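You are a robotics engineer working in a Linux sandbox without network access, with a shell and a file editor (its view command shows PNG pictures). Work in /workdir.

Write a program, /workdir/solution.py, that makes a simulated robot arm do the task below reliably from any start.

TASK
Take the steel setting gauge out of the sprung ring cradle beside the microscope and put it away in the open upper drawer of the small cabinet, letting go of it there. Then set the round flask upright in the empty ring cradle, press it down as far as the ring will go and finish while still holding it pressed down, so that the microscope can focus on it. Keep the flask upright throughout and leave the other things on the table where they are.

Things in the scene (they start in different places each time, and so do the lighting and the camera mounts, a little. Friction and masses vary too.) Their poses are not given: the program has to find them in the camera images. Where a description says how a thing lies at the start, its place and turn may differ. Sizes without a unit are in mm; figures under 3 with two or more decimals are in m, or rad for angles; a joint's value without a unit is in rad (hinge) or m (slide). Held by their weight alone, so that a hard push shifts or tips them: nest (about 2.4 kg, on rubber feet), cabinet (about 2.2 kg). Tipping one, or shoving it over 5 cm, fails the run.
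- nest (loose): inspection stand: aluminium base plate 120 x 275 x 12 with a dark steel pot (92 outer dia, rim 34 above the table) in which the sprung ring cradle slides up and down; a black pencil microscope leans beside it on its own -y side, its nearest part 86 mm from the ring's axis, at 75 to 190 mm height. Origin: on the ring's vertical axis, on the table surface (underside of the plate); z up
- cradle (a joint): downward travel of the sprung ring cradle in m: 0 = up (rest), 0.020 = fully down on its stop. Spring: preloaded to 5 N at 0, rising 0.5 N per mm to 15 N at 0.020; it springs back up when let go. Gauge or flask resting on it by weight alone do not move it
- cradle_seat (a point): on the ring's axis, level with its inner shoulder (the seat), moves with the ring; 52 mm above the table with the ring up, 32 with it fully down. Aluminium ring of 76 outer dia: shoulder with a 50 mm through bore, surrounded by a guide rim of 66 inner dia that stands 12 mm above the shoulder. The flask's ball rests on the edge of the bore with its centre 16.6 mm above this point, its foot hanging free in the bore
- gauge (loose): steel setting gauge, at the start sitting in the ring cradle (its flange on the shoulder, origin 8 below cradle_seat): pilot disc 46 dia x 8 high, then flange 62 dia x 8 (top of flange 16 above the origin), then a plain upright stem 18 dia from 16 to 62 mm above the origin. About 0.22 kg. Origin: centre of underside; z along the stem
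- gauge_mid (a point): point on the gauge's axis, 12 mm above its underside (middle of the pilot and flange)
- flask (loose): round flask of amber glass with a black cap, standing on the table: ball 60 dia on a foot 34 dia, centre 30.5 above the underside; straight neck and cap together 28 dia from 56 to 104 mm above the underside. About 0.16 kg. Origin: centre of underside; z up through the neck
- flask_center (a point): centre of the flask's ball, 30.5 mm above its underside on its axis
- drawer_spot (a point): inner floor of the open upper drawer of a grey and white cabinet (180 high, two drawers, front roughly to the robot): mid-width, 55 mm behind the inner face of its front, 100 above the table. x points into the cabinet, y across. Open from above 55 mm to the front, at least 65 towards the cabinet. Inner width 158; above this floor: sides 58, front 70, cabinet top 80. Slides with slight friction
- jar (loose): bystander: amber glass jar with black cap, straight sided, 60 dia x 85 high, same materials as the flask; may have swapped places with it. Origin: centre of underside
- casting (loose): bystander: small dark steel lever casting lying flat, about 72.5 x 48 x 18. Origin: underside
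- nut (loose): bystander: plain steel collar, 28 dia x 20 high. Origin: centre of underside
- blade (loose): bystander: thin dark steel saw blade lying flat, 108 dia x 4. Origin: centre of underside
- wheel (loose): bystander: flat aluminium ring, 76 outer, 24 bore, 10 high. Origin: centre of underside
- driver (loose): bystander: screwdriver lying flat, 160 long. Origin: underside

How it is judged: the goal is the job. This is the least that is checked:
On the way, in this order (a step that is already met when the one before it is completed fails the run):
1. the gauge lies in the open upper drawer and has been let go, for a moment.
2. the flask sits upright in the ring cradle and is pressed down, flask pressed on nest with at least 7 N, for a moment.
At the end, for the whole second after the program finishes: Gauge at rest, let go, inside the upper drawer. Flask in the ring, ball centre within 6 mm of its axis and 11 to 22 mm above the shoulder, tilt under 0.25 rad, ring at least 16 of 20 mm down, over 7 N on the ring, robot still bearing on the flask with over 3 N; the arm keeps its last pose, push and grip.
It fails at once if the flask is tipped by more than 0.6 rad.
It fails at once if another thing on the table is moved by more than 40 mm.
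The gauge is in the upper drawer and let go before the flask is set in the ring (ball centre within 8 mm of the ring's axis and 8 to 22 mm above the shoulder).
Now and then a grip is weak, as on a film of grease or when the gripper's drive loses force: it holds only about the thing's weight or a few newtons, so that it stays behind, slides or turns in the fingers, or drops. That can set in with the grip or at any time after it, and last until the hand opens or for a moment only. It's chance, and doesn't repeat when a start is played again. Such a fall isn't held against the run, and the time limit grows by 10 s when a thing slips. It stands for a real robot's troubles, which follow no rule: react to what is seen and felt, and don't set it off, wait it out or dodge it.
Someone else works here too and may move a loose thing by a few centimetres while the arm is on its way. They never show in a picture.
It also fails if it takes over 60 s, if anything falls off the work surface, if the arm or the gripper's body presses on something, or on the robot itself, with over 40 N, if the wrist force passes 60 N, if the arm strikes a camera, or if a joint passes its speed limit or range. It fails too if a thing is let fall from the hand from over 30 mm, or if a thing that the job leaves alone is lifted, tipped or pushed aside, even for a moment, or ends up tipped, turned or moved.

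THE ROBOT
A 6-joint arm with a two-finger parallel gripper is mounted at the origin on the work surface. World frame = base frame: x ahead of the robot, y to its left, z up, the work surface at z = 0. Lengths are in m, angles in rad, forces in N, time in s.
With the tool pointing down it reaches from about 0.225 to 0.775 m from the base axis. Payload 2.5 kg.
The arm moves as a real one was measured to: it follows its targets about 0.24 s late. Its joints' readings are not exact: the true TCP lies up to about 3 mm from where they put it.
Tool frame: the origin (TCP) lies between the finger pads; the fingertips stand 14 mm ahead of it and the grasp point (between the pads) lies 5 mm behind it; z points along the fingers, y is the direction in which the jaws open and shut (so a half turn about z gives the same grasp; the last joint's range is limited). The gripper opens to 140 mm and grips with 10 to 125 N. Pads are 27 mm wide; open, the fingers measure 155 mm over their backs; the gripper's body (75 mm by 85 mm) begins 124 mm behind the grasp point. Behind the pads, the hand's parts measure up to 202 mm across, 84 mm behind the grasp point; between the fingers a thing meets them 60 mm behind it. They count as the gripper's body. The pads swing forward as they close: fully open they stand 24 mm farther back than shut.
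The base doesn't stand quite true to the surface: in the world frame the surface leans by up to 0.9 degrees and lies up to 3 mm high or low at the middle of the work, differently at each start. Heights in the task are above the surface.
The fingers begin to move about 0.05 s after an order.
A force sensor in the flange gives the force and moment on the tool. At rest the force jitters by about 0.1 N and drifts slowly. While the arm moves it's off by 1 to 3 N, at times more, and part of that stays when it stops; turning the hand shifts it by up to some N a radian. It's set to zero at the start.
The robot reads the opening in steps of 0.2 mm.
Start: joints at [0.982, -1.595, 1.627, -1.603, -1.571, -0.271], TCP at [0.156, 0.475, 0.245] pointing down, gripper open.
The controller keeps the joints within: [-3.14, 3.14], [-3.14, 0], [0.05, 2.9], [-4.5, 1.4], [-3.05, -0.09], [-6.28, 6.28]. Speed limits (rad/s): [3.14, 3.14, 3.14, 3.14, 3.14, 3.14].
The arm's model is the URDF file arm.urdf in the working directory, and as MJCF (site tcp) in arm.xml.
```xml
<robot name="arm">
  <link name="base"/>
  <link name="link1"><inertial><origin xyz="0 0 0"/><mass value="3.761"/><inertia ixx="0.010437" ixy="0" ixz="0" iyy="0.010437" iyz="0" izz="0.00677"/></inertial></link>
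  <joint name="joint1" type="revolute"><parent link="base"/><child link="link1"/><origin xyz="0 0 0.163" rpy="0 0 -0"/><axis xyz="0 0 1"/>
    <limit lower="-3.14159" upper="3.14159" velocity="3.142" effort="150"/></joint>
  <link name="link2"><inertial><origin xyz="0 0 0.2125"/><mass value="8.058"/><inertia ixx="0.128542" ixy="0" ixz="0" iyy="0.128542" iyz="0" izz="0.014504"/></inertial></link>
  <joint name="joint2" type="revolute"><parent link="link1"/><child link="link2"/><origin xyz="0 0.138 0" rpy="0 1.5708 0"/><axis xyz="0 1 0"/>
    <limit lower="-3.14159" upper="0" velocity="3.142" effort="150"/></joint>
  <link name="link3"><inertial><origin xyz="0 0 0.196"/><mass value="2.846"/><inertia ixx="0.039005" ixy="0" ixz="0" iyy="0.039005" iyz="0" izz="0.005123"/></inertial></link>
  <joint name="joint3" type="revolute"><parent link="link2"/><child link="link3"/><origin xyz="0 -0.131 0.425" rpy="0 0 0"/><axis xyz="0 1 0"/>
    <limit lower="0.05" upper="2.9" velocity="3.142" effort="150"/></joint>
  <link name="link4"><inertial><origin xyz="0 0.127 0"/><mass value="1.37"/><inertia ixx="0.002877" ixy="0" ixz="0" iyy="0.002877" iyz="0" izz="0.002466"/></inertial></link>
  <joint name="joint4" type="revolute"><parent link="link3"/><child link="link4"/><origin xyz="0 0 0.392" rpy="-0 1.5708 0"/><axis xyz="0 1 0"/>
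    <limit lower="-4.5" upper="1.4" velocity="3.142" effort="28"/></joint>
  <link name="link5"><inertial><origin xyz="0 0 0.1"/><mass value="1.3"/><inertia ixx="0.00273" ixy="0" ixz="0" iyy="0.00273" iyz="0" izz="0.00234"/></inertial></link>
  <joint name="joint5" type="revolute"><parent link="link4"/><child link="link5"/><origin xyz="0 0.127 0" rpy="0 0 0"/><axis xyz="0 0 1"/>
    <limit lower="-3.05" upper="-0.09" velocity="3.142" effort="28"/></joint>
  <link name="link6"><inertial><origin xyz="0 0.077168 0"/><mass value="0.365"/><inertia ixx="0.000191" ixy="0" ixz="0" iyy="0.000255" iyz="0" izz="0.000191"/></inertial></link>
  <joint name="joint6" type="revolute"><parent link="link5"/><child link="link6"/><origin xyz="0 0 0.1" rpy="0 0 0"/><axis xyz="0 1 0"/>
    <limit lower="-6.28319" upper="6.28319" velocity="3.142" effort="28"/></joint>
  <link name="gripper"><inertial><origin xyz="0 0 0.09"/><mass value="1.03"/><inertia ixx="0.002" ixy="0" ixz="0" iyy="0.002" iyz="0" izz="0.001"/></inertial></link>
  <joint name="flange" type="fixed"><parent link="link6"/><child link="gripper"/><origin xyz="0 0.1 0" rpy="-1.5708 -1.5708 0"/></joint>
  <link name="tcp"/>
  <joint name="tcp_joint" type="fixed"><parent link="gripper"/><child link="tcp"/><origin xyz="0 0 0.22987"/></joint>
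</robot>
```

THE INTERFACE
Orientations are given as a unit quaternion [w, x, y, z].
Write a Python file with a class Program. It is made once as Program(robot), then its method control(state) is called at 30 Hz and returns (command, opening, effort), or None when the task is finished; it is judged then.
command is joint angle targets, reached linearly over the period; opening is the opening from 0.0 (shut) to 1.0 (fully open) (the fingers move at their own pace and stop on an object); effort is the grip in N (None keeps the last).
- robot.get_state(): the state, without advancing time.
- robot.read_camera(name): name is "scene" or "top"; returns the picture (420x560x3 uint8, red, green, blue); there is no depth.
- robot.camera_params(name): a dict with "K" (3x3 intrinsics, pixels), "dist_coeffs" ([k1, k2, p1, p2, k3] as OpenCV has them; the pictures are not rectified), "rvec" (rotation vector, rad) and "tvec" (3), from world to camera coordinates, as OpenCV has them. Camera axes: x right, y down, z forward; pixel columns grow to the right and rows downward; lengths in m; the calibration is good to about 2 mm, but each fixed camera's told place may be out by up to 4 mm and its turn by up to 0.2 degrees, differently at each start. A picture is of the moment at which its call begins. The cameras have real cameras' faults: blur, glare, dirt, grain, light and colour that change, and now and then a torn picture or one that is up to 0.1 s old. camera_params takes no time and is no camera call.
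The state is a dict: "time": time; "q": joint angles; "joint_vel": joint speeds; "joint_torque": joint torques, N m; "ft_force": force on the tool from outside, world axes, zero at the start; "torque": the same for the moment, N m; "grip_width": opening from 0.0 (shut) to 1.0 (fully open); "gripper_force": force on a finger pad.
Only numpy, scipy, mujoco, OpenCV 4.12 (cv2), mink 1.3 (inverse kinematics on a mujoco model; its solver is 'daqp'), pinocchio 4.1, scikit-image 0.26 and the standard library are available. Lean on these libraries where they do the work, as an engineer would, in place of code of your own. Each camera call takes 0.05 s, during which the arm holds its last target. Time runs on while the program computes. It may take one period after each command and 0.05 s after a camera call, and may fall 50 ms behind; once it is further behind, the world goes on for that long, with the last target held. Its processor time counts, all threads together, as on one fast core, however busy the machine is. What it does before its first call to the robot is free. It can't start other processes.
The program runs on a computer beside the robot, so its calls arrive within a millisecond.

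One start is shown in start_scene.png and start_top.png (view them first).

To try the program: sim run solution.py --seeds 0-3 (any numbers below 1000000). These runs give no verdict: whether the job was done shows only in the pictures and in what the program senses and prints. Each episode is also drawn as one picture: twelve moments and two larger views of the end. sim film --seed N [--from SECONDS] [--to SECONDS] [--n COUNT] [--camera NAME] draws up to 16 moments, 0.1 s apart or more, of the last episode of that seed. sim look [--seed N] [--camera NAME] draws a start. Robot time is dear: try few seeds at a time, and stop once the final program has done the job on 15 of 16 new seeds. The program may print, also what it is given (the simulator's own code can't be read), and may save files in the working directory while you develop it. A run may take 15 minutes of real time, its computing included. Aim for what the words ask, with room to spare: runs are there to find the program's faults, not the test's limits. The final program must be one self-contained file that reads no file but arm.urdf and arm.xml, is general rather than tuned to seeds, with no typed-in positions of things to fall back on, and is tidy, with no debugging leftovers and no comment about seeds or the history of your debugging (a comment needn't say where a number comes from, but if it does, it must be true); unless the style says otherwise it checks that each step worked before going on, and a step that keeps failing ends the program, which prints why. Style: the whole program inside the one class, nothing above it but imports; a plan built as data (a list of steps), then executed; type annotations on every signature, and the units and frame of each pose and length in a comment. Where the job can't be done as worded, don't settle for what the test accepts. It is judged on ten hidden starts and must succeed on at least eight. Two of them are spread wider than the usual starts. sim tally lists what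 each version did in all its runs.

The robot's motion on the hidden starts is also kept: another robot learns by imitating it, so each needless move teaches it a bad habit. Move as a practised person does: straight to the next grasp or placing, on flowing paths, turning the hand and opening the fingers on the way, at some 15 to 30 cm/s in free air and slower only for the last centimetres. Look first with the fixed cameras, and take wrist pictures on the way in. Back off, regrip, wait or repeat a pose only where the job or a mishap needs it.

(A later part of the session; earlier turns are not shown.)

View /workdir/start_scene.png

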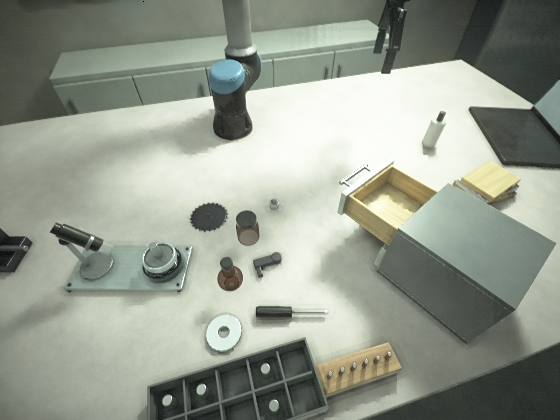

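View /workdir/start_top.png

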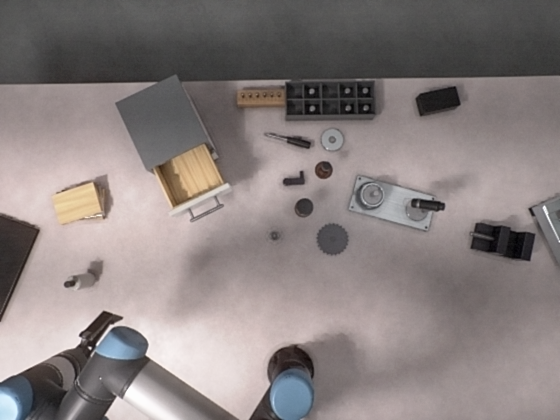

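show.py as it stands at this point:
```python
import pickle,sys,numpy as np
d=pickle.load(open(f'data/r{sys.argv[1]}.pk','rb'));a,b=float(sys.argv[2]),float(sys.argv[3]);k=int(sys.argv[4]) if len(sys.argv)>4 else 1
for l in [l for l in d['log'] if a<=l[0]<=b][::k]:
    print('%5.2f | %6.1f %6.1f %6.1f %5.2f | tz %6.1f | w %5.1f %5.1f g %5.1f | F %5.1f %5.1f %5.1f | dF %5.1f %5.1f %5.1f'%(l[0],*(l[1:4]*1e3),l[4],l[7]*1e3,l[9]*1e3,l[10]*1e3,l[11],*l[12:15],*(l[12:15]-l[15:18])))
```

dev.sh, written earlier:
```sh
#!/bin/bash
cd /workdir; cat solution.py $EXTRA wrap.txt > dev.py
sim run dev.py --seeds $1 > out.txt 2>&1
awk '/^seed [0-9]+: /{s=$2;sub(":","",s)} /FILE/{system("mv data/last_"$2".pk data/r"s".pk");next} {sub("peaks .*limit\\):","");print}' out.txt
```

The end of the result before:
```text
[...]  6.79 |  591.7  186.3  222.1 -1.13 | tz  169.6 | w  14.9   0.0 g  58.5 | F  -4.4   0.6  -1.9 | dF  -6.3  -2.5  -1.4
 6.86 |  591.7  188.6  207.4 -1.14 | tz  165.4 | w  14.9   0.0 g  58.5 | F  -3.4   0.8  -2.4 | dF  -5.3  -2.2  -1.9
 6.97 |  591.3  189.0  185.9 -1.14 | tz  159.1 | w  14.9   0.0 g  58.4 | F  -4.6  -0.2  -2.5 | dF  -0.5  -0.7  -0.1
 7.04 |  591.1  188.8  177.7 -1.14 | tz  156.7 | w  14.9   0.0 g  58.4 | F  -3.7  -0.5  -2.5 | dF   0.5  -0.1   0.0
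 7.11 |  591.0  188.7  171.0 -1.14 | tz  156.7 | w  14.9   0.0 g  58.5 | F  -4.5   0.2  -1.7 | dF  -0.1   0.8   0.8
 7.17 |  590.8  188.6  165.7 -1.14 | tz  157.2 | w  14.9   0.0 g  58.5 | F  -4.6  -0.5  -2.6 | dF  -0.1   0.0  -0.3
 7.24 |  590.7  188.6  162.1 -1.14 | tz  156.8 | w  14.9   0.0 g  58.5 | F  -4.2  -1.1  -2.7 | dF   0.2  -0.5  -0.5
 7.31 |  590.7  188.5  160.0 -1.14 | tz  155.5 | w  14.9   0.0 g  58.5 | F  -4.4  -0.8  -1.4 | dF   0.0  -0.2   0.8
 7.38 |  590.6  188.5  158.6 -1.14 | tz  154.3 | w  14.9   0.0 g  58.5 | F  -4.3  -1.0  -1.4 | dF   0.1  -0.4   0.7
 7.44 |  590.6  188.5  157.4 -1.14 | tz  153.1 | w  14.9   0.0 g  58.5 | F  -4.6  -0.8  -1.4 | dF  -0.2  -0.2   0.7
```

```bash
cd /workdir; ./dev.sh 8-23 | grep -v -e drawn -e printed: | cut -c1-220
```

```text
seed 8: ran (18.03 s, 0.28 s of it while the program computed)
   {'wrist_N': 18.54, 'joint_speed': 0.55}; upsets: ['flask was moved 16 mm at 10.2 s']
    floor -0.0005
    moved 10.25 flask [0.9  0.06 0.92] [ 9. 12.  0.  0.] [ 0.569  0.03   0.167 -0.028]
    moved 10.63 flask [0.9  0.75 0.75] [-1. -1.  0.  0.] [ 0.58  -0.003  0.134  0.172]
    ball 0.0679
    seat [ 0.0001  0.023  -0.0014 -0.0017] [-2.9  0.4 20.8]
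    16.7 s: done, pressing with 21 N
seed 9: ran (19.06 s, 0.28 s of it while the program computed)
   {'wrist_N': 18.61, 'joint_speed': 0.44}
    floor -0.0028
    ball 0.068
    seat [ 0.0013  0.0239 -0.0018 -0.0029] [-2.8 -0.  20.5]
    17.8 s: done, pressing with 21 N
seed 10: ran (20.09 s, 0.28 s of it while the program computed)
   {'wrist_N': 19.41, 'joint_speed': 0.38}
    floor 0.0025
    ball 0.0679
    seat [-0.0022  0.0217 -0.0006 -0.0008] [-3.1  1.9 20.6]
    18.8 s: done, pressing with 21 N
    WEAK [13.89] [18.79] 20.91721013188362
seed 11: ran (18.63 s, 0.3 s of it while the program computed)
   {'wrist_N': 19.49, 'joint_speed': 0.36}
    floor -0.0028
    ball 0.0649
    seat [-0.001   0.024   0.0002 -0.003 ] [-2.8 -0.5 19.9]
    17.3 s: done, pressing with 20 N
    WEAK [13.48] [15.93] 52.80741269700229
seed 12: ran (19.04 s, 0.29 s of it while the program computed)
   {'wrist_N': 19.37, 'joint_speed': 0.4}
    floor 0.0028
    ball 0.0698
    seat [ 0.0024  0.0234 -0.0022 -0.0007] [-3.3  0.  20.7]
    17.7 s: done, pressing with 21 N
    WEAK [6.06] [6.18] 25.136155486106873
seed 13: ran (17.94 s, 0.28 s of it while the program computed)
   {'wrist_N': 18.47, 'joint_speed': 0.46}; upsets: ['cabinet was moved 32 mm at 7.4 s']
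    moved 7.47 drawer [0.67 0.24 0.59] [-18. -26.   0.   0.] [ 0.568  0.318  0.194 -1.107]
    moved 7.86 drawer [0.67 0.58 0.58] [ 2. -2.  0. 20.] [ 0.567  0.318  0.197 -1.107]
    floor 0.003
    ball 0.0679
    seat [-0.0023  0.023  -0.0015 -0.0014] [-2.9 -0.4 20.5]
    16.6 s: done, pressing with 20 N
seed 14: ran (18.34 s, 0.28 s of it while the program computed)
   {'wrist_N': 18.74, 'joint_speed': 0.53}
    floor -0.0039
    ball 0.0686
    seat [ 0.0001  0.0212 -0.0004 -0.0008] [-2.5  0.9 20. ]
    17.0 s: done, pressing with 20 N
    WEAK [15.18] [17.04] 23.352991472929716
seed 15: ran (17.72 s, 0.26 s of it while the program computed)
   {'wrist_N': 17.91, 'joint_speed': 0.35}
    floor 0.0062
    ball 0.0655
    seat [-0.0046  0.0234 -0.0008 -0.0018] [-3.  -0.1 20.4]
    16.4 s: done, pressing with 20 N
seed 16: ran (18.35 s, 0.27 s of it while the program computed)
   {'wrist_N': 18.82, 'joint_speed': 0.35}; upsets: ['flask was moved 20 mm at 2.5 s']
    moved 2.8 flask [0.81 0.18 0.66] [20. -4.  0.  0.] [ 0.444 -0.001  0.172 -0.27 ]
    moved 3.18 flask [0.81 0.66 0.66] [0. 0. 0. 0.] [ 0.48  -0.064  0.174 -0.264]
    floor -0.003
    ball 0.0704
    seat [0.0025 0.022  0.0012 0.0001] [-2.6  2.4 21.1]
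    17.1 s: done, pressing with 21 N
seed 17: ran (16.61 s, 0.31 s of it while the program computed)
   {'wrist_N': 20.06, 'joint_speed': 0.45}
    floor 0.005
    ball 0.0668
    seat [-0.002   0.0242  0.0003 -0.0032] [-2.7  0.8 20.7]
    15.3 s: done, pressing with 21 N
seed 18: ran (17.11 s, 0.31 s of it while the program computed)
   {'wrist_N': 20.41, 'joint_speed': 0.38}; upsets: ['flask was moved 35 mm at 9.9 s']
    floor 0.0033
    moved 10.01 flask [ 0.77 -0.19  0.86] [30. 17.  0.  0.] [ 0.641  0.015  0.178 -0.45 ]
    moved 10.43 flask [0.77 0.88 0.89] [ 1. -1.  0.  0.] [ 0.642 -0.05   0.16  -0.282]
    ball 0.0715
    seat [ 0.0001  0.0234 -0.0016 -0.0015] [-3.4  0.7 21.1]
    15.8 s: done, pressing with 21 N
seed 19: ran (16.92 s, 0.28 s of it while the program computed)
   {'wrist_N': 19.1, 'joint_speed': 0.4}
    floor 0.0038
    ball 0.0673
    seat [-0.0011  0.0242 -0.0025 -0.0016] [-2.9  0.3 20.1]
    15.6 s: done, pressing with 20 N
seed 20: ran (18.42 s, 0.29 s of it while the program computed)
   {'wrist_N': 19.52, 'joint_speed': 0.38}; upsets: ['flask was moved 26 mm at 2.6 s']
    moved 2.86 flask [0.83 0.1  0.78] [-27.  -3.   0.   0.] [ 0.374 -0.048  0.172 -0.086]
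    moved 3.24 flask [0.83 0.83 0.83] [0. 0. 0. 0.] [ 0.399 -0.115  0.174 -0.058]
    floor -0.0041
    ball 0.0691
    seat [ 0.0001  0.021  -0.      0.0007] [-3.1  2.7 21.1]
    17.1 s: done, pressing with 21 N
seed 21: ran (16.66 s, 0.23 s of it while the program computed)
   {'wrist_N': 18.86, 'joint_speed': 0.4}
    floor -0.0018
    ball 0.0698
    seat [ 0.      0.0213 -0.0015  0.0002] [-3.   2.3 20.2]
    15.4 s: done, pressing with 20 N
seed 22: ran (18.18 s, 0.3 s of it while the program computed)
   {'wrist_N': 18.54, 'joint_speed': 0.49}
    floor -0.0024
    ball 0.0655
    seat [-0.0022  0.0222  0.0006 -0.0014] [-3.   0.4 20.8]
    16.9 s: done, pressing with 21 N
    WEAK [13.03] [15.22] 53.30007448003016
seed 23: ran (20.67 s, 0.28 s of it while the program computed)
   {'wrist_N': 18.18, 'joint_speed': 0.38}; upsets: ['cabinet was moved 27 mm at 8.0 s']
    moved 8.08 drawer [0.65 0.27 0.51] [20. 16.  0.  0.] [ 0.529  0.31   0.208 -1.205]
    moved 8.47 drawer [0.65 0.49 0.49] [0. 0. 0. 0.] [ 0.528  0.311  0.204 -1.207]
    floor -0.0051
    ball 0.0709
    14.3 s: could not press the flask down in the ring: the grip on the flask was weak, so it was put back
    ball 0.0709
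    seat [0.0035 0.0221 0.0012 0.0002] [-1.3  2.9 20.4]
    19.4 s: done, pressing with 20 N
    WEAK [14.13] [14.2] 6.620677337050438
16 run
```

```bash
cd /workdir; python show.py 10 13.7 19 4; echo; python show.py 12 5.9 6.4; echo; python show.py 23 12.9 16.2 2; echo; python show.py 13 7.0 9.3 3
```

```bash
cd /workdir; ls -t pics | head -20 | grep _10.png; cp pics/$(ls -t pics | grep _10.png | head -1) pics/a.png
```

View /workdir/pics/a.png

```text
13.71 |  633.2  -90.6   98.6 -0.20 | tz  117.1 | w  26.0   0.0 g  59.3 | F   0.4   0.9  -1.3 | dF   0.2   1.5  -1.1
13.89 |  609.8 -132.5  111.7 -0.21 | tz  129.4 | w  27.2   0.0 g  24.4 | F  -0.1  -0.0  -2.4 | dF  -0.2   0.5  -2.2
14.03 |  592.1 -163.3  120.5 -0.21 | tz  143.9 | w  27.2   0.0 g  21.1 | F  -0.6  -0.4  -3.3 | dF  -0.8   0.2  -3.1
14.16 |  574.1 -194.4  131.3 -0.21 | tz  169.9 | w  27.2   0.0 g  21.0 | F  -0.4  -1.0  -2.7 | dF  -0.6  -0.4  -2.4
14.34 |  551.9 -233.0  154.9 -0.21 | tz  195.6 | w  27.2   0.0 g  21.0 | F   0.8   0.7  -1.5 | dF   0.6   1.3  -1.3
14.47 |  536.3 -260.2  175.1 -0.21 | tz  203.1 | w  27.2   0.0 g  21.0 | F   1.0  -0.6  -1.9 | dF   0.8  -0.1  -1.7
14.66 |  513.3 -300.4  194.5 -0.21 | tz  196.7 | w  27.2   0.0 g  21.1 | F  -0.6  -0.8  -1.3 | dF  -0.7  -0.2  -1.1
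14.79 |  495.6 -330.6  197.2 -0.21 | tz  188.0 | w  27.2   0.0 g  21.0 | F  -1.7   0.0  -2.9 | dF  -1.9   0.6  -2.7
14.93 |  480.5 -356.2  193.9 -0.21 | tz  171.5 | w  27.2   0.0 g  21.0 | F  -1.6  -1.4  -1.5 | dF  -1.1  -0.8   0.0
15.06 |  474.5 -365.4  183.8 -0.21 | tz  162.7 | w  27.2   0.0 g  20.9 | F  -0.4  -0.6  -0.7 | dF   0.1   0.8   0.6
15.19 |  473.8 -365.9  172.4 -0.21 | tz  160.2 | w  27.2   0.0 g  20.9 | F  -0.5   0.1  -1.8 | dF  -0.5   0.7  -0.1
15.32 |  473.9 -365.5  165.2 -0.21 | tz  156.0 | w  27.2   0.0 g  20.9 | F  -0.5  -0.5  -2.0 | dF  -0.4  -0.0  -0.3
15.46 |  473.9 -365.4  160.3 -0.21 | tz  151.3 | w  27.2   0.0 g  20.9 | F  -0.3  -0.3  -1.1 | dF  -0.2   0.2   0.6
15.59 |  474.0 -365.4  155.7 -0.21 | tz  146.7 | w  27.2   0.0 g  20.9 | F  -0.4  -0.5  -1.2 | dF  -0.3  -0.1   0.6
15.72 |  474.0 -365.3  151.1 -0.21 | tz  142.0 | w  27.2   0.0 g  20.9 | F  -0.6  -0.5  -1.1 | dF  -0.5  -0.0   0.7
15.86 |  474.0 -365.3  146.4 -0.21 | tz  137.3 | w  27.2   0.0 g  20.9 | F   0.1  -0.7  -1.7 | dF   0.2  -0.2   0.0
15.99 |  474.0 -365.3  141.7 -0.21 | tz  132.7 | w  27.2   0.0 g  20.9 | F  -0.5  -0.7  -0.7 | dF  -0.5  -0.3   1.1
16.12 |  474.0 -365.3  137.1 -0.21 | tz  128.0 | w  27.2   0.0 g  20.9 | F  -0.3  -0.5  -1.4 | dF  -0.2  -0.1   0.4
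16.26 |  474.0 -365.3  132.4 -0.21 | tz  123.3 | w  27.2   0.0 g  20.9 | F   0.1  -0.6  -1.4 | dF   0.2  -0.1   0.4
16.39 |  474.0 -365.3  127.7 -0.21 | tz  118.7 | w  27.2   0.0 g  20.9 | F   0.1  -0.1  -1.2 | dF   0.2   0.3   0.5
16.52 |  474.0 -365.3  123.1 -0.21 | tz  114.0 | w  27.2   0.0 g  20.9 | F  -0.2  -0.4  -1.3 | dF  -0.2   0.0   0.4
16.66 |  474.0 -365.3  118.4 -0.21 | tz  109.3 | w  27.2   0.0 g  20.9 | F  -0.2  -0.7  -1.2 | dF  -0.2  -0.3   0.6
16.79 |  474.0 -365.3  113.8 -0.21 | tz  104.7 | w  27.2   0.0 g  20.9 | F   0.0  -0.1  -0.9 | dF   0.1   0.4   0.9
16.93 |  474.0 -365.3  109.1 -0.21 | tz  100.0 | w  27.2   0.0 g  20.9 | F   0.1  -0.4  -1.0 | dF   0.2   0.1   0.7
17.06 |  474.0 -365.5  104.7 -0.21 | tz   95.8 | w  27.2   0.0 g  22.1 | F  -2.2   0.9   4.2 | dF  -2.1   1.3   5.9
17.19 |  474.0 -365.6  100.5 -0.21 | tz   91.1 | w  27.2   0.0 g  22.3 | F  -2.3   0.5   6.6 | dF  -2.2   1.0   8.3
17.32 |  473.9 -365.7   96.1 -0.21 | tz   87.5 | w  27.3   0.0 g  21.2 | F  -3.1   0.3   7.7 | dF  -3.0   0.8   9.5
17.46 |  473.8 -365.7   92.1 -0.21 | tz   86.3 | w  27.3   0.0 g  21.2 | F  -2.4   0.5   9.6 | dF  -2.4   0.9  11.4
17.59 |  473.7 -365.8   89.5 -0.21 | tz   85.7 | w  27.3   0.0 g  21.1 | F  -3.1   0.7  11.2 | dF  -3.0   1.1  13.0
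17.73 |  473.6 -365.8   87.8 -0.21 | tz   85.5 | w  27.3   0.0 g  21.1 | F  -2.8   0.9  12.1 | dF  -2.7   1.4  13.8
17.86 |  473.5 -365.8   87.0 -0.21 | tz   85.1 | w  27.3   0.0 g  21.1 | F  -1.9   1.0  12.1 | dF  -1.8   1.5  13.9
17.99 |  473.5 -365.9   86.6 -0.21 | tz   84.7 | w  27.3   0.0 g  21.1 | F  -1.8   0.8  12.6 | dF  -1.7   1.2  14.4
18.12 |  473.5 -365.9   86.2 -0.21 | tz   84.3 | w  27.3   0.0 g  21.1 | F  -2.0   0.9  12.6 | dF  -1.9   1.3  14.3
18.26 |  473.4 -365.9   85.8 -0.21 | tz   83.9 | w  27.3   0.0 g  21.1 | F  -2.0   0.8  12.8 | dF  -1.9   1.3  14.6
18.39 |  473.4 -365.9   85.5 -0.21 | tz   83.5 | w  27.3   0.0 g  21.2 | F  -1.8   1.0  14.2 | dF  -1.7   1.5  15.9
18.52 |  473.4 -366.0   85.3 -0.21 | tz   83.1 | w  27.3   0.0 g  21.2 | F  -2.5   1.1  16.6 | dF  -2.5   1.6  18.4
18.66 |  473.4 -366.1   85.1 -0.21 | tz   83.5 | w  27.3   0.0 g  21.1 | F  -3.0   1.1  18.7 | dF  -2.9   1.6  20.5
18.79 |  473.4 -366.1   85.1 -0.21 | tz   83.4 | w  27.3   0.0 g  21.0 | F  -3.2   1.5  18.8 | dF  -3.1   1.9  20.6

 5.92 |  547.2   16.3  187.5 -0.49 | tz  209.8 | w  14.9   0.0 g  61.7 | F   0.3   0.9  -2.4 | dF   1.2   0.9  -1.9
 5.96 |  548.7   25.1  190.2 -0.51 | tz  212.6 | w  14.9   0.0 g  61.7 | F  -0.4  -0.1  -2.6 | dF   0.5  -0.1  -2.0
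 5.99 |  550.3   34.0  193.1 -0.53 | tz  215.3 | w  14.9   0.0 g  61.6 | F  -0.9  -0.4  -3.2 | dF  -0.0  -0.4  -2.6
 6.03 |  551.9   42.8  195.9 -0.54 | tz  218.1 | w  14.9   0.0 g  61.6 | F  -0.7   0.5  -3.3 | dF   0.2   0.5  -2.8
 6.06 |  553.4   51.7  198.7 -0.56 | tz  220.8 | w  16.0   0.0 g  36.8 | F  -0.8   0.3  -1.4 | dF   0.1   0.3  -0.8
 6.09 |  555.0   60.6  201.5 -0.57 | tz  225.2 | w  16.4   0.0 g  28.1 | F  -0.5  -0.8  -0.6 | dF   0.4  -0.8  -0.1
 6.17 |  558.9   82.8  208.5 -0.62 | tz  232.5 | w  14.3   0.0 g  25.1 | F  -1.4  -0.7  -1.2 | dF  -0.5  -0.7  -0.6
 6.21 |  560.4   91.8  211.3 -0.63 | tz  237.2 | w  14.3   0.0 g  63.7 | F  -0.9   2.3  -1.8 | dF  -0.0   2.3  -1.2
 6.24 |  561.9  100.2  214.0 -0.65 | tz  242.6 | w  14.3   0.0 g  63.7 | F  -1.2   1.3  -1.9 | dF  -0.4   1.3  -1.4
 6.28 |  563.3  108.5  216.8 -0.66 | tz  248.5 | w  14.3   0.0 g  63.7 | F  -1.8   0.3  -3.1 | dF  -0.9   0.3  -2.5
 6.31 |  564.7  116.9  219.8 -0.68 | tz  254.7 | w  14.3   0.0 g  63.7 | F  -1.0  -0.1  -3.7 | dF  -0.1  -0.1  -3.2
 6.34 |  566.2  125.4  223.3 -0.69 | tz  261.0 | w  14.3   0.0 g  63.7 | F  -0.2   1.0  -3.4 | dF   0.6   1.0  -2.8
 6.38 |  567.7  133.7  227.1 -0.71 | tz  266.9 | w  14.3   0.0 g  63.7 | F  -0.1   0.5  -3.9 | dF   0.8   0.5  -3.3

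12.90 |  615.0  -55.0  100.6 -0.22 | tz   78.4 | w  48.0  33.0 g   0.0 | F  -0.5   0.8   0.3 | dF  -0.2   0.4   0.2
12.97 |  614.9  -54.8   94.2 -0.22 | tz   77.7 | w  33.9  33.0 g   0.0 | F   0.0   0.5  -0.4 | dF   0.3   0.0  -0.5
13.03 |  614.8  -54.7   88.6 -0.23 | tz   78.1 | w  32.9  33.0 g   0.0 | F  -0.8   1.2  -0.4 | dF  -0.3   0.5  -0.4
13.10 |  614.7  -54.6   84.5 -0.23 | tz   78.0 | w  32.9  33.0 g   0.0 | F  -0.7   1.5  -0.7 | dF  -0.2   0.4  -0.3
13.17 |  614.7  -54.6   81.9 -0.23 | tz   76.9 | w  32.9  33.0 g   0.0 | F  -0.4   1.0  -0.1 | dF   0.1   0.0   0.3
13.23 |  614.7  -54.5   80.3 -0.23 | tz   75.7 | w  32.9  33.0 g   0.0 | F  -0.1   0.5   0.3 | dF   0.4  -0.6   0.7
13.30 |  614.7  -54.5   79.1 -0.23 | tz   74.5 | w  32.9  33.0 g   0.0 | F  -0.2   0.6   0.1 | dF   0.3  -0.4   0.5
13.37 |  614.7  -54.5   77.9 -0.23 | tz   73.3 | w  32.9  33.0 g   0.0 | F  -0.5   1.0   0.6 | dF  -0.0  -0.1   1.0
13.43 |  614.7  -54.5   76.8 -0.23 | tz   72.1 | w  32.9  33.0 g   0.0 | F  -0.6   0.5  -0.1 | dF  -0.2  -0.6   0.3
13.50 |  614.7  -54.5   75.6 -0.23 | tz   70.9 | w  32.9  33.0 g   0.0 | F  -0.6   0.2   0.3 | dF  -0.1  -0.8   0.7
13.57 |  614.7  -54.5   74.4 -0.23 | tz   69.7 | w  32.9  33.0 g   0.0 | F  -0.2   0.5   0.1 | dF   0.2  -0.5   0.5
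13.63 |  614.7  -54.5   73.2 -0.23 | tz   68.5 | w  32.9  33.0 g   0.0 | F  -0.2   0.5  -0.5 | dF   0.3  -0.5  -0.1
13.70 |  614.7  -54.5   72.1 -0.23 | tz   67.3 | w  32.9  33.0 g   0.0 | F  -0.3   1.0  -0.7 | dF   0.2  -0.1  -0.3
13.77 |  614.7  -54.5   70.9 -0.23 | tz   72.4 | w  32.9  31.3 g   2.3 | F  -0.7   0.9   4.8 | dF  -0.3  -0.2   5.1
13.83 |  615.1  -54.6   70.4 -0.23 | tz   72.4 | w  32.0  28.0 g  12.1 | F  -3.7   1.8  19.0 | dF  -3.2   0.8  19.4
13.90 |  615.2  -54.6   70.9 -0.23 | tz   72.4 | w  30.7  24.7 g  12.2 | F  -2.4   0.6  10.7 | dF  -2.0  -0.4  11.1
13.97 |  615.1  -54.6   71.5 -0.23 | tz   73.0 | w  26.8   0.0 g  30.5 | F  -3.1   1.5  15.5 | dF  -2.6   0.4  15.9
14.03 |  614.9  -54.6   71.8 -0.23 | tz   76.0 | w  26.0   0.0 g  58.3 | F   0.2  -0.1   1.4 | dF   0.7  -1.1   1.8
14.10 |  614.9  -54.6   72.7 -0.23 | tz   82.4 | w  26.0   0.0 g  63.1 | F  -0.7   0.7   3.6 | dF  -0.2  -0.4   4.0
14.17 |  614.5  -54.5   73.4 -0.23 | tz   73.4 | w  27.5   0.0 g  10.3 | F  -0.3   1.1  -1.7 | dF   0.1   0.1  -1.3
14.23 |  614.4  -54.4   75.7 -0.23 | tz   75.7 | w  27.7  62.7 g   5.7 | F  -0.7   0.5  -0.3 | dF  -0.2  -0.2  -0.0
14.30 |  614.8  -54.5   76.9 -0.23 | tz   75.7 | w  29.9  62.7 g   0.0 | F  -0.2   1.0   0.2 | dF   0.3   0.3   0.5
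14.37 |  614.7  -54.5   76.5 -0.23 | tz   80.7 | w  45.9  33.0 g   0.0 | F  -0.4   1.0  -0.6 | dF   0.1   0.3  -0.4
14.43 |  614.5  -54.4   76.4 -0.23 | tz   83.6 | w  55.2  33.0 g   0.0 | F  -0.3   0.8  -0.7 | dF   0.2   0.1  -0.5
14.50 |  614.5  -54.4   77.4 -0.23 | tz   83.9 | w  39.8  33.0 g   0.0 | F  -0.4   1.1  -0.5 | dF   0.2   0.4  -0.3
14.57 |  614.6  -54.5   79.3 -0.23 | tz   81.7 | w  33.1  33.0 g   0.0 | F  -0.2   1.4  -0.1 | dF   0.3   0.7   0.1
14.63 |  614.7  -54.5   80.9 -0.23 | tz   79.0 | w  32.9  33.0 g   0.0 | F  -0.6   0.9   0.2 | dF  -0.0   0.2   0.4
14.70 |  614.8  -54.5   81.5 -0.23 | tz   77.5 | w  32.9  33.0 g   0.0 | F  -0.3   0.7   0.1 | dF   0.2  -0.1   0.4
14.77 |  614.8  -54.5   81.0 -0.23 | tz   76.3 | w  32.9  33.0 g   0.0 | F  -0.4   0.7  -0.6 | dF   0.1   0.0  -0.3
14.83 |  614.7  -54.5   80.0 -0.23 | tz   75.1 | w  32.9  33.0 g   0.0 | F  -0.0   0.7   0.1 | dF   0.5  -0.0   0.4
14.90 |  614.7  -54.5   78.8 -0.23 | tz   73.9 | w  32.9  33.0 g   0.0 | F  -0.0   0.8   0.3 | dF   0.5   0.1   0.6
14.97 |  614.7  -54.5   77.5 -0.23 | tz   72.7 | w  32.9  33.0 g   0.0 | F  -0.0   0.4   0.1 | dF   0.5  -0.3   0.3
15.03 |  614.7  -54.5   76.3 -0.23 | tz   71.5 | w  32.9  33.0 g   0.0 | F  -0.3   0.5  -0.2 | dF   0.3  -0.2   0.0
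15.10 |  614.7  -54.5   75.1 -0.23 | tz   70.3 | w  32.9  33.0 g   0.0 | F  -0.1   0.5   0.0 | dF   0.4  -0.2   0.2
15.17 |  614.7  -54.5   73.9 -0.23 | tz   69.1 | w  32.9  33.0 g   0.0 | F  -0.0   0.8   0.1 | dF   0.5   0.1   0.3
15.23 |  614.7  -54.5   72.7 -0.23 | tz   67.9 | w  32.9  33.0 g   0.0 | F   0.1   1.0   0.3 | dF   0.6   0.3   0.5
15.30 |  614.7  -54.5   71.5 -0.23 | tz   66.7 | w  32.9  33.0 g   0.0 | F  -0.5   0.9   0.1 | dF   0.1   0.2   0.3
15.37 |  614.9  -54.6   70.6 -0.23 | tz   72.4 | w  32.9  29.7 g   5.0 | F  -3.2   1.5  12.1 | dF  -2.7   0.8  12.3
15.43 |  615.2  -54.6   70.7 -0.23 | tz   72.4 | w  30.9  26.3 g  14.2 | F  -3.7   1.6  16.7 | dF  -3.2   0.9  17.0
15.50 |  615.1  -54.6   71.1 -0.23 | tz   72.4 | w  30.3  23.0 g  10.7 | F  -0.6   1.3   7.4 | dF  -0.1   0.6   7.7
15.57 |  615.1  -54.6   71.8 -0.23 | tz   73.0 | w  26.0   0.0 g  55.0 | F   0.1   0.9   0.7 | dF   0.6   0.2   1.0
15.63 |  614.7  -54.5   71.9 -0.23 | tz   76.0 | w  26.0   0.0 g  55.9 | F  -0.2   0.9   0.6 | dF   0.3   0.2   0.8
15.70 |  614.3  -54.4   72.0 -0.23 | tz   82.4 | w  26.0   0.0 g  55.5 | F  -1.0   1.1  -2.8 | dF  -0.5   0.3  -2.6
15.77 |  614.1  -54.3   73.0 -0.23 | tz   90.9 | w  26.0   0.0 g  55.5 | F  -0.6   0.9  -3.1 | dF  -0.1   0.2  -2.9
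15.83 |  614.1  -54.3   75.7 -0.23 | tz   99.0 | w  26.0   0.0 g  55.5 | F  -1.0   1.0  -3.3 | dF  -0.5   0.3  -3.1
15.95 |  614.0  -55.0   84.5 -0.23 | tz  109.7 | w  26.0   0.0 g  55.5 | F  -0.2   0.9  -2.3 | dF   0.3   0.2  -2.0
16.02 |  613.4  -57.3   90.8 -0.23 | tz  115.1 | w  26.0   0.0 g  55.5 | F   0.8   2.4  -2.3 | dF   1.3   1.7  -2.1
16.08 |  611.5  -63.2   96.8 -0.22 | tz  120.4 | w  26.0   0.0 g  55.5 | F   0.8   2.7  -2.6 | dF   1.3   2.0  -2.4
16.15 |  607.9  -74.6  102.9 -0.22 | tz  126.0 | w  26.0   0.0 g  55.5 | F   0.9   1.8  -2.6 | dF   1.4   1.1  -2.3

 7.01 |  583.1  247.5  245.0 -0.96 | tz  241.6 | w  14.7   0.0 g  58.5 | F   3.0   0.5  -2.7 | dF   2.5   0.6  -2.5
 7.16 |  574.7  287.8  244.0 -1.04 | tz  209.9 | w  14.7   0.0 g  58.5 | F   1.0   4.2  -1.4 | dF   0.5   4.3  -1.3
 7.26 |  570.6  307.4  236.8 -1.08 | tz  180.1 | w  14.7   0.0 g  58.5 | F   0.6   4.4   0.8 | dF   0.2   4.5   1.0
 7.36 |  568.6  316.7  218.4 -1.10 | tz  168.6 | w  14.7   0.0 g  58.5 | F   1.2   2.6  -0.4 | dF   0.7   2.7  -0.2
 7.51 |  567.7  318.4  188.3 -1.11 | tz  165.7 | w  14.7   0.0 g  58.4 | F   1.6   2.4  -2.1 | dF   1.1   2.5  -1.9
 7.61 |  567.4  318.1  176.4 -1.11 | tz  187.4 | w  14.7   0.0 g  58.4 | F   1.4   2.0  -2.9 | dF   1.0   2.1  -2.7
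 7.71 |  567.0  317.8  173.7 -1.11 | tz  225.7 | w  14.7   0.0 g  58.4 | F   1.9   3.1  -4.6 | dF   1.4   3.2  -4.4
 7.86 |  567.5  317.7  197.4 -1.11 | tz  255.8 | w  14.7   0.0 g  58.4 | F   1.9   3.5  -4.3 | dF   1.4   3.6  -4.1
 7.96 |  567.1  316.1  221.7 -1.11 | tz  240.7 | w  14.7   0.0 g  58.5 | F   2.8   3.1  -0.5 | dF   2.3   3.3  -0.3
 8.06 |  562.0  307.7  236.8 -1.11 | tz  205.2 | w  14.7   0.0 g  58.5 | F   1.6   2.6   1.1 | dF   1.1   2.7   1.3
 8.16 |  556.0  296.7  233.9 -1.11 | tz  174.5 | w  14.7   0.0 g  58.5 | F   1.4   1.3   0.6 | dF   0.9   1.4   0.8
 8.31 |  552.4  290.1  204.4 -1.11 | tz  165.5 | w  14.7   0.0 g  58.5 | F   1.6   2.8  -2.9 | dF   1.1   2.9  -2.7
 8.41 |  551.8  289.6  186.7 -1.11 | tz  159.2 | w  14.7   0.0 g  58.4 | F   1.9   3.0  -3.4 | dF   0.5   0.2  -0.5
 8.51 |  551.5  289.6  174.4 -1.11 | tz  156.5 | w  14.7   0.0 g  58.4 | F   1.5   2.6  -2.6 | dF  -0.0  -0.3   0.2
 8.61 |  551.3  289.7  165.8 -1.11 | tz  157.2 | w  14.7   0.0 g  58.4 | F   1.4   2.7  -2.8 | dF  -0.2  -0.0  -0.2
 8.71 |  551.2  289.7  160.8 -1.11 | tz  156.2 | w  14.7   0.0 g  58.4 | F   1.4   2.0  -1.8 | dF  -0.4  -0.5   0.7
 8.81 |  551.2  289.7  158.5 -1.11 | tz  154.3 | w  14.7   0.0 g  58.4 | F   1.4   2.4  -2.1 | dF  -0.4  -0.1   0.4
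 8.91 |  551.2  289.7  156.8 -1.11 | tz  152.5 | w  14.7   0.0 g  58.5 | F   1.2   2.5  -1.4 | dF  -0.6  -0.1   1.0
 9.01 |  551.2  289.7  155.1 -1.11 | tz  150.7 | w  14.7   0.0 g  58.5 | F   2.2   2.3  -1.7 | dF   0.4  -0.3   0.8
 9.11 |  551.2  289.7  153.4 -1.11 | tz  148.9 | w  14.7   0.0 g  58.5 | F   1.5   2.3  -1.7 | dF  -0.4  -0.3   0.8
 9.21 |  551.2  289.7  151.6 -1.11 | tz  147.1 | w  14.7   0.0 g  58.5 | F   1.8   2.2  -2.0 | dF  -0.0  -0.4   0.5
```

```text
film_65_10.png
```

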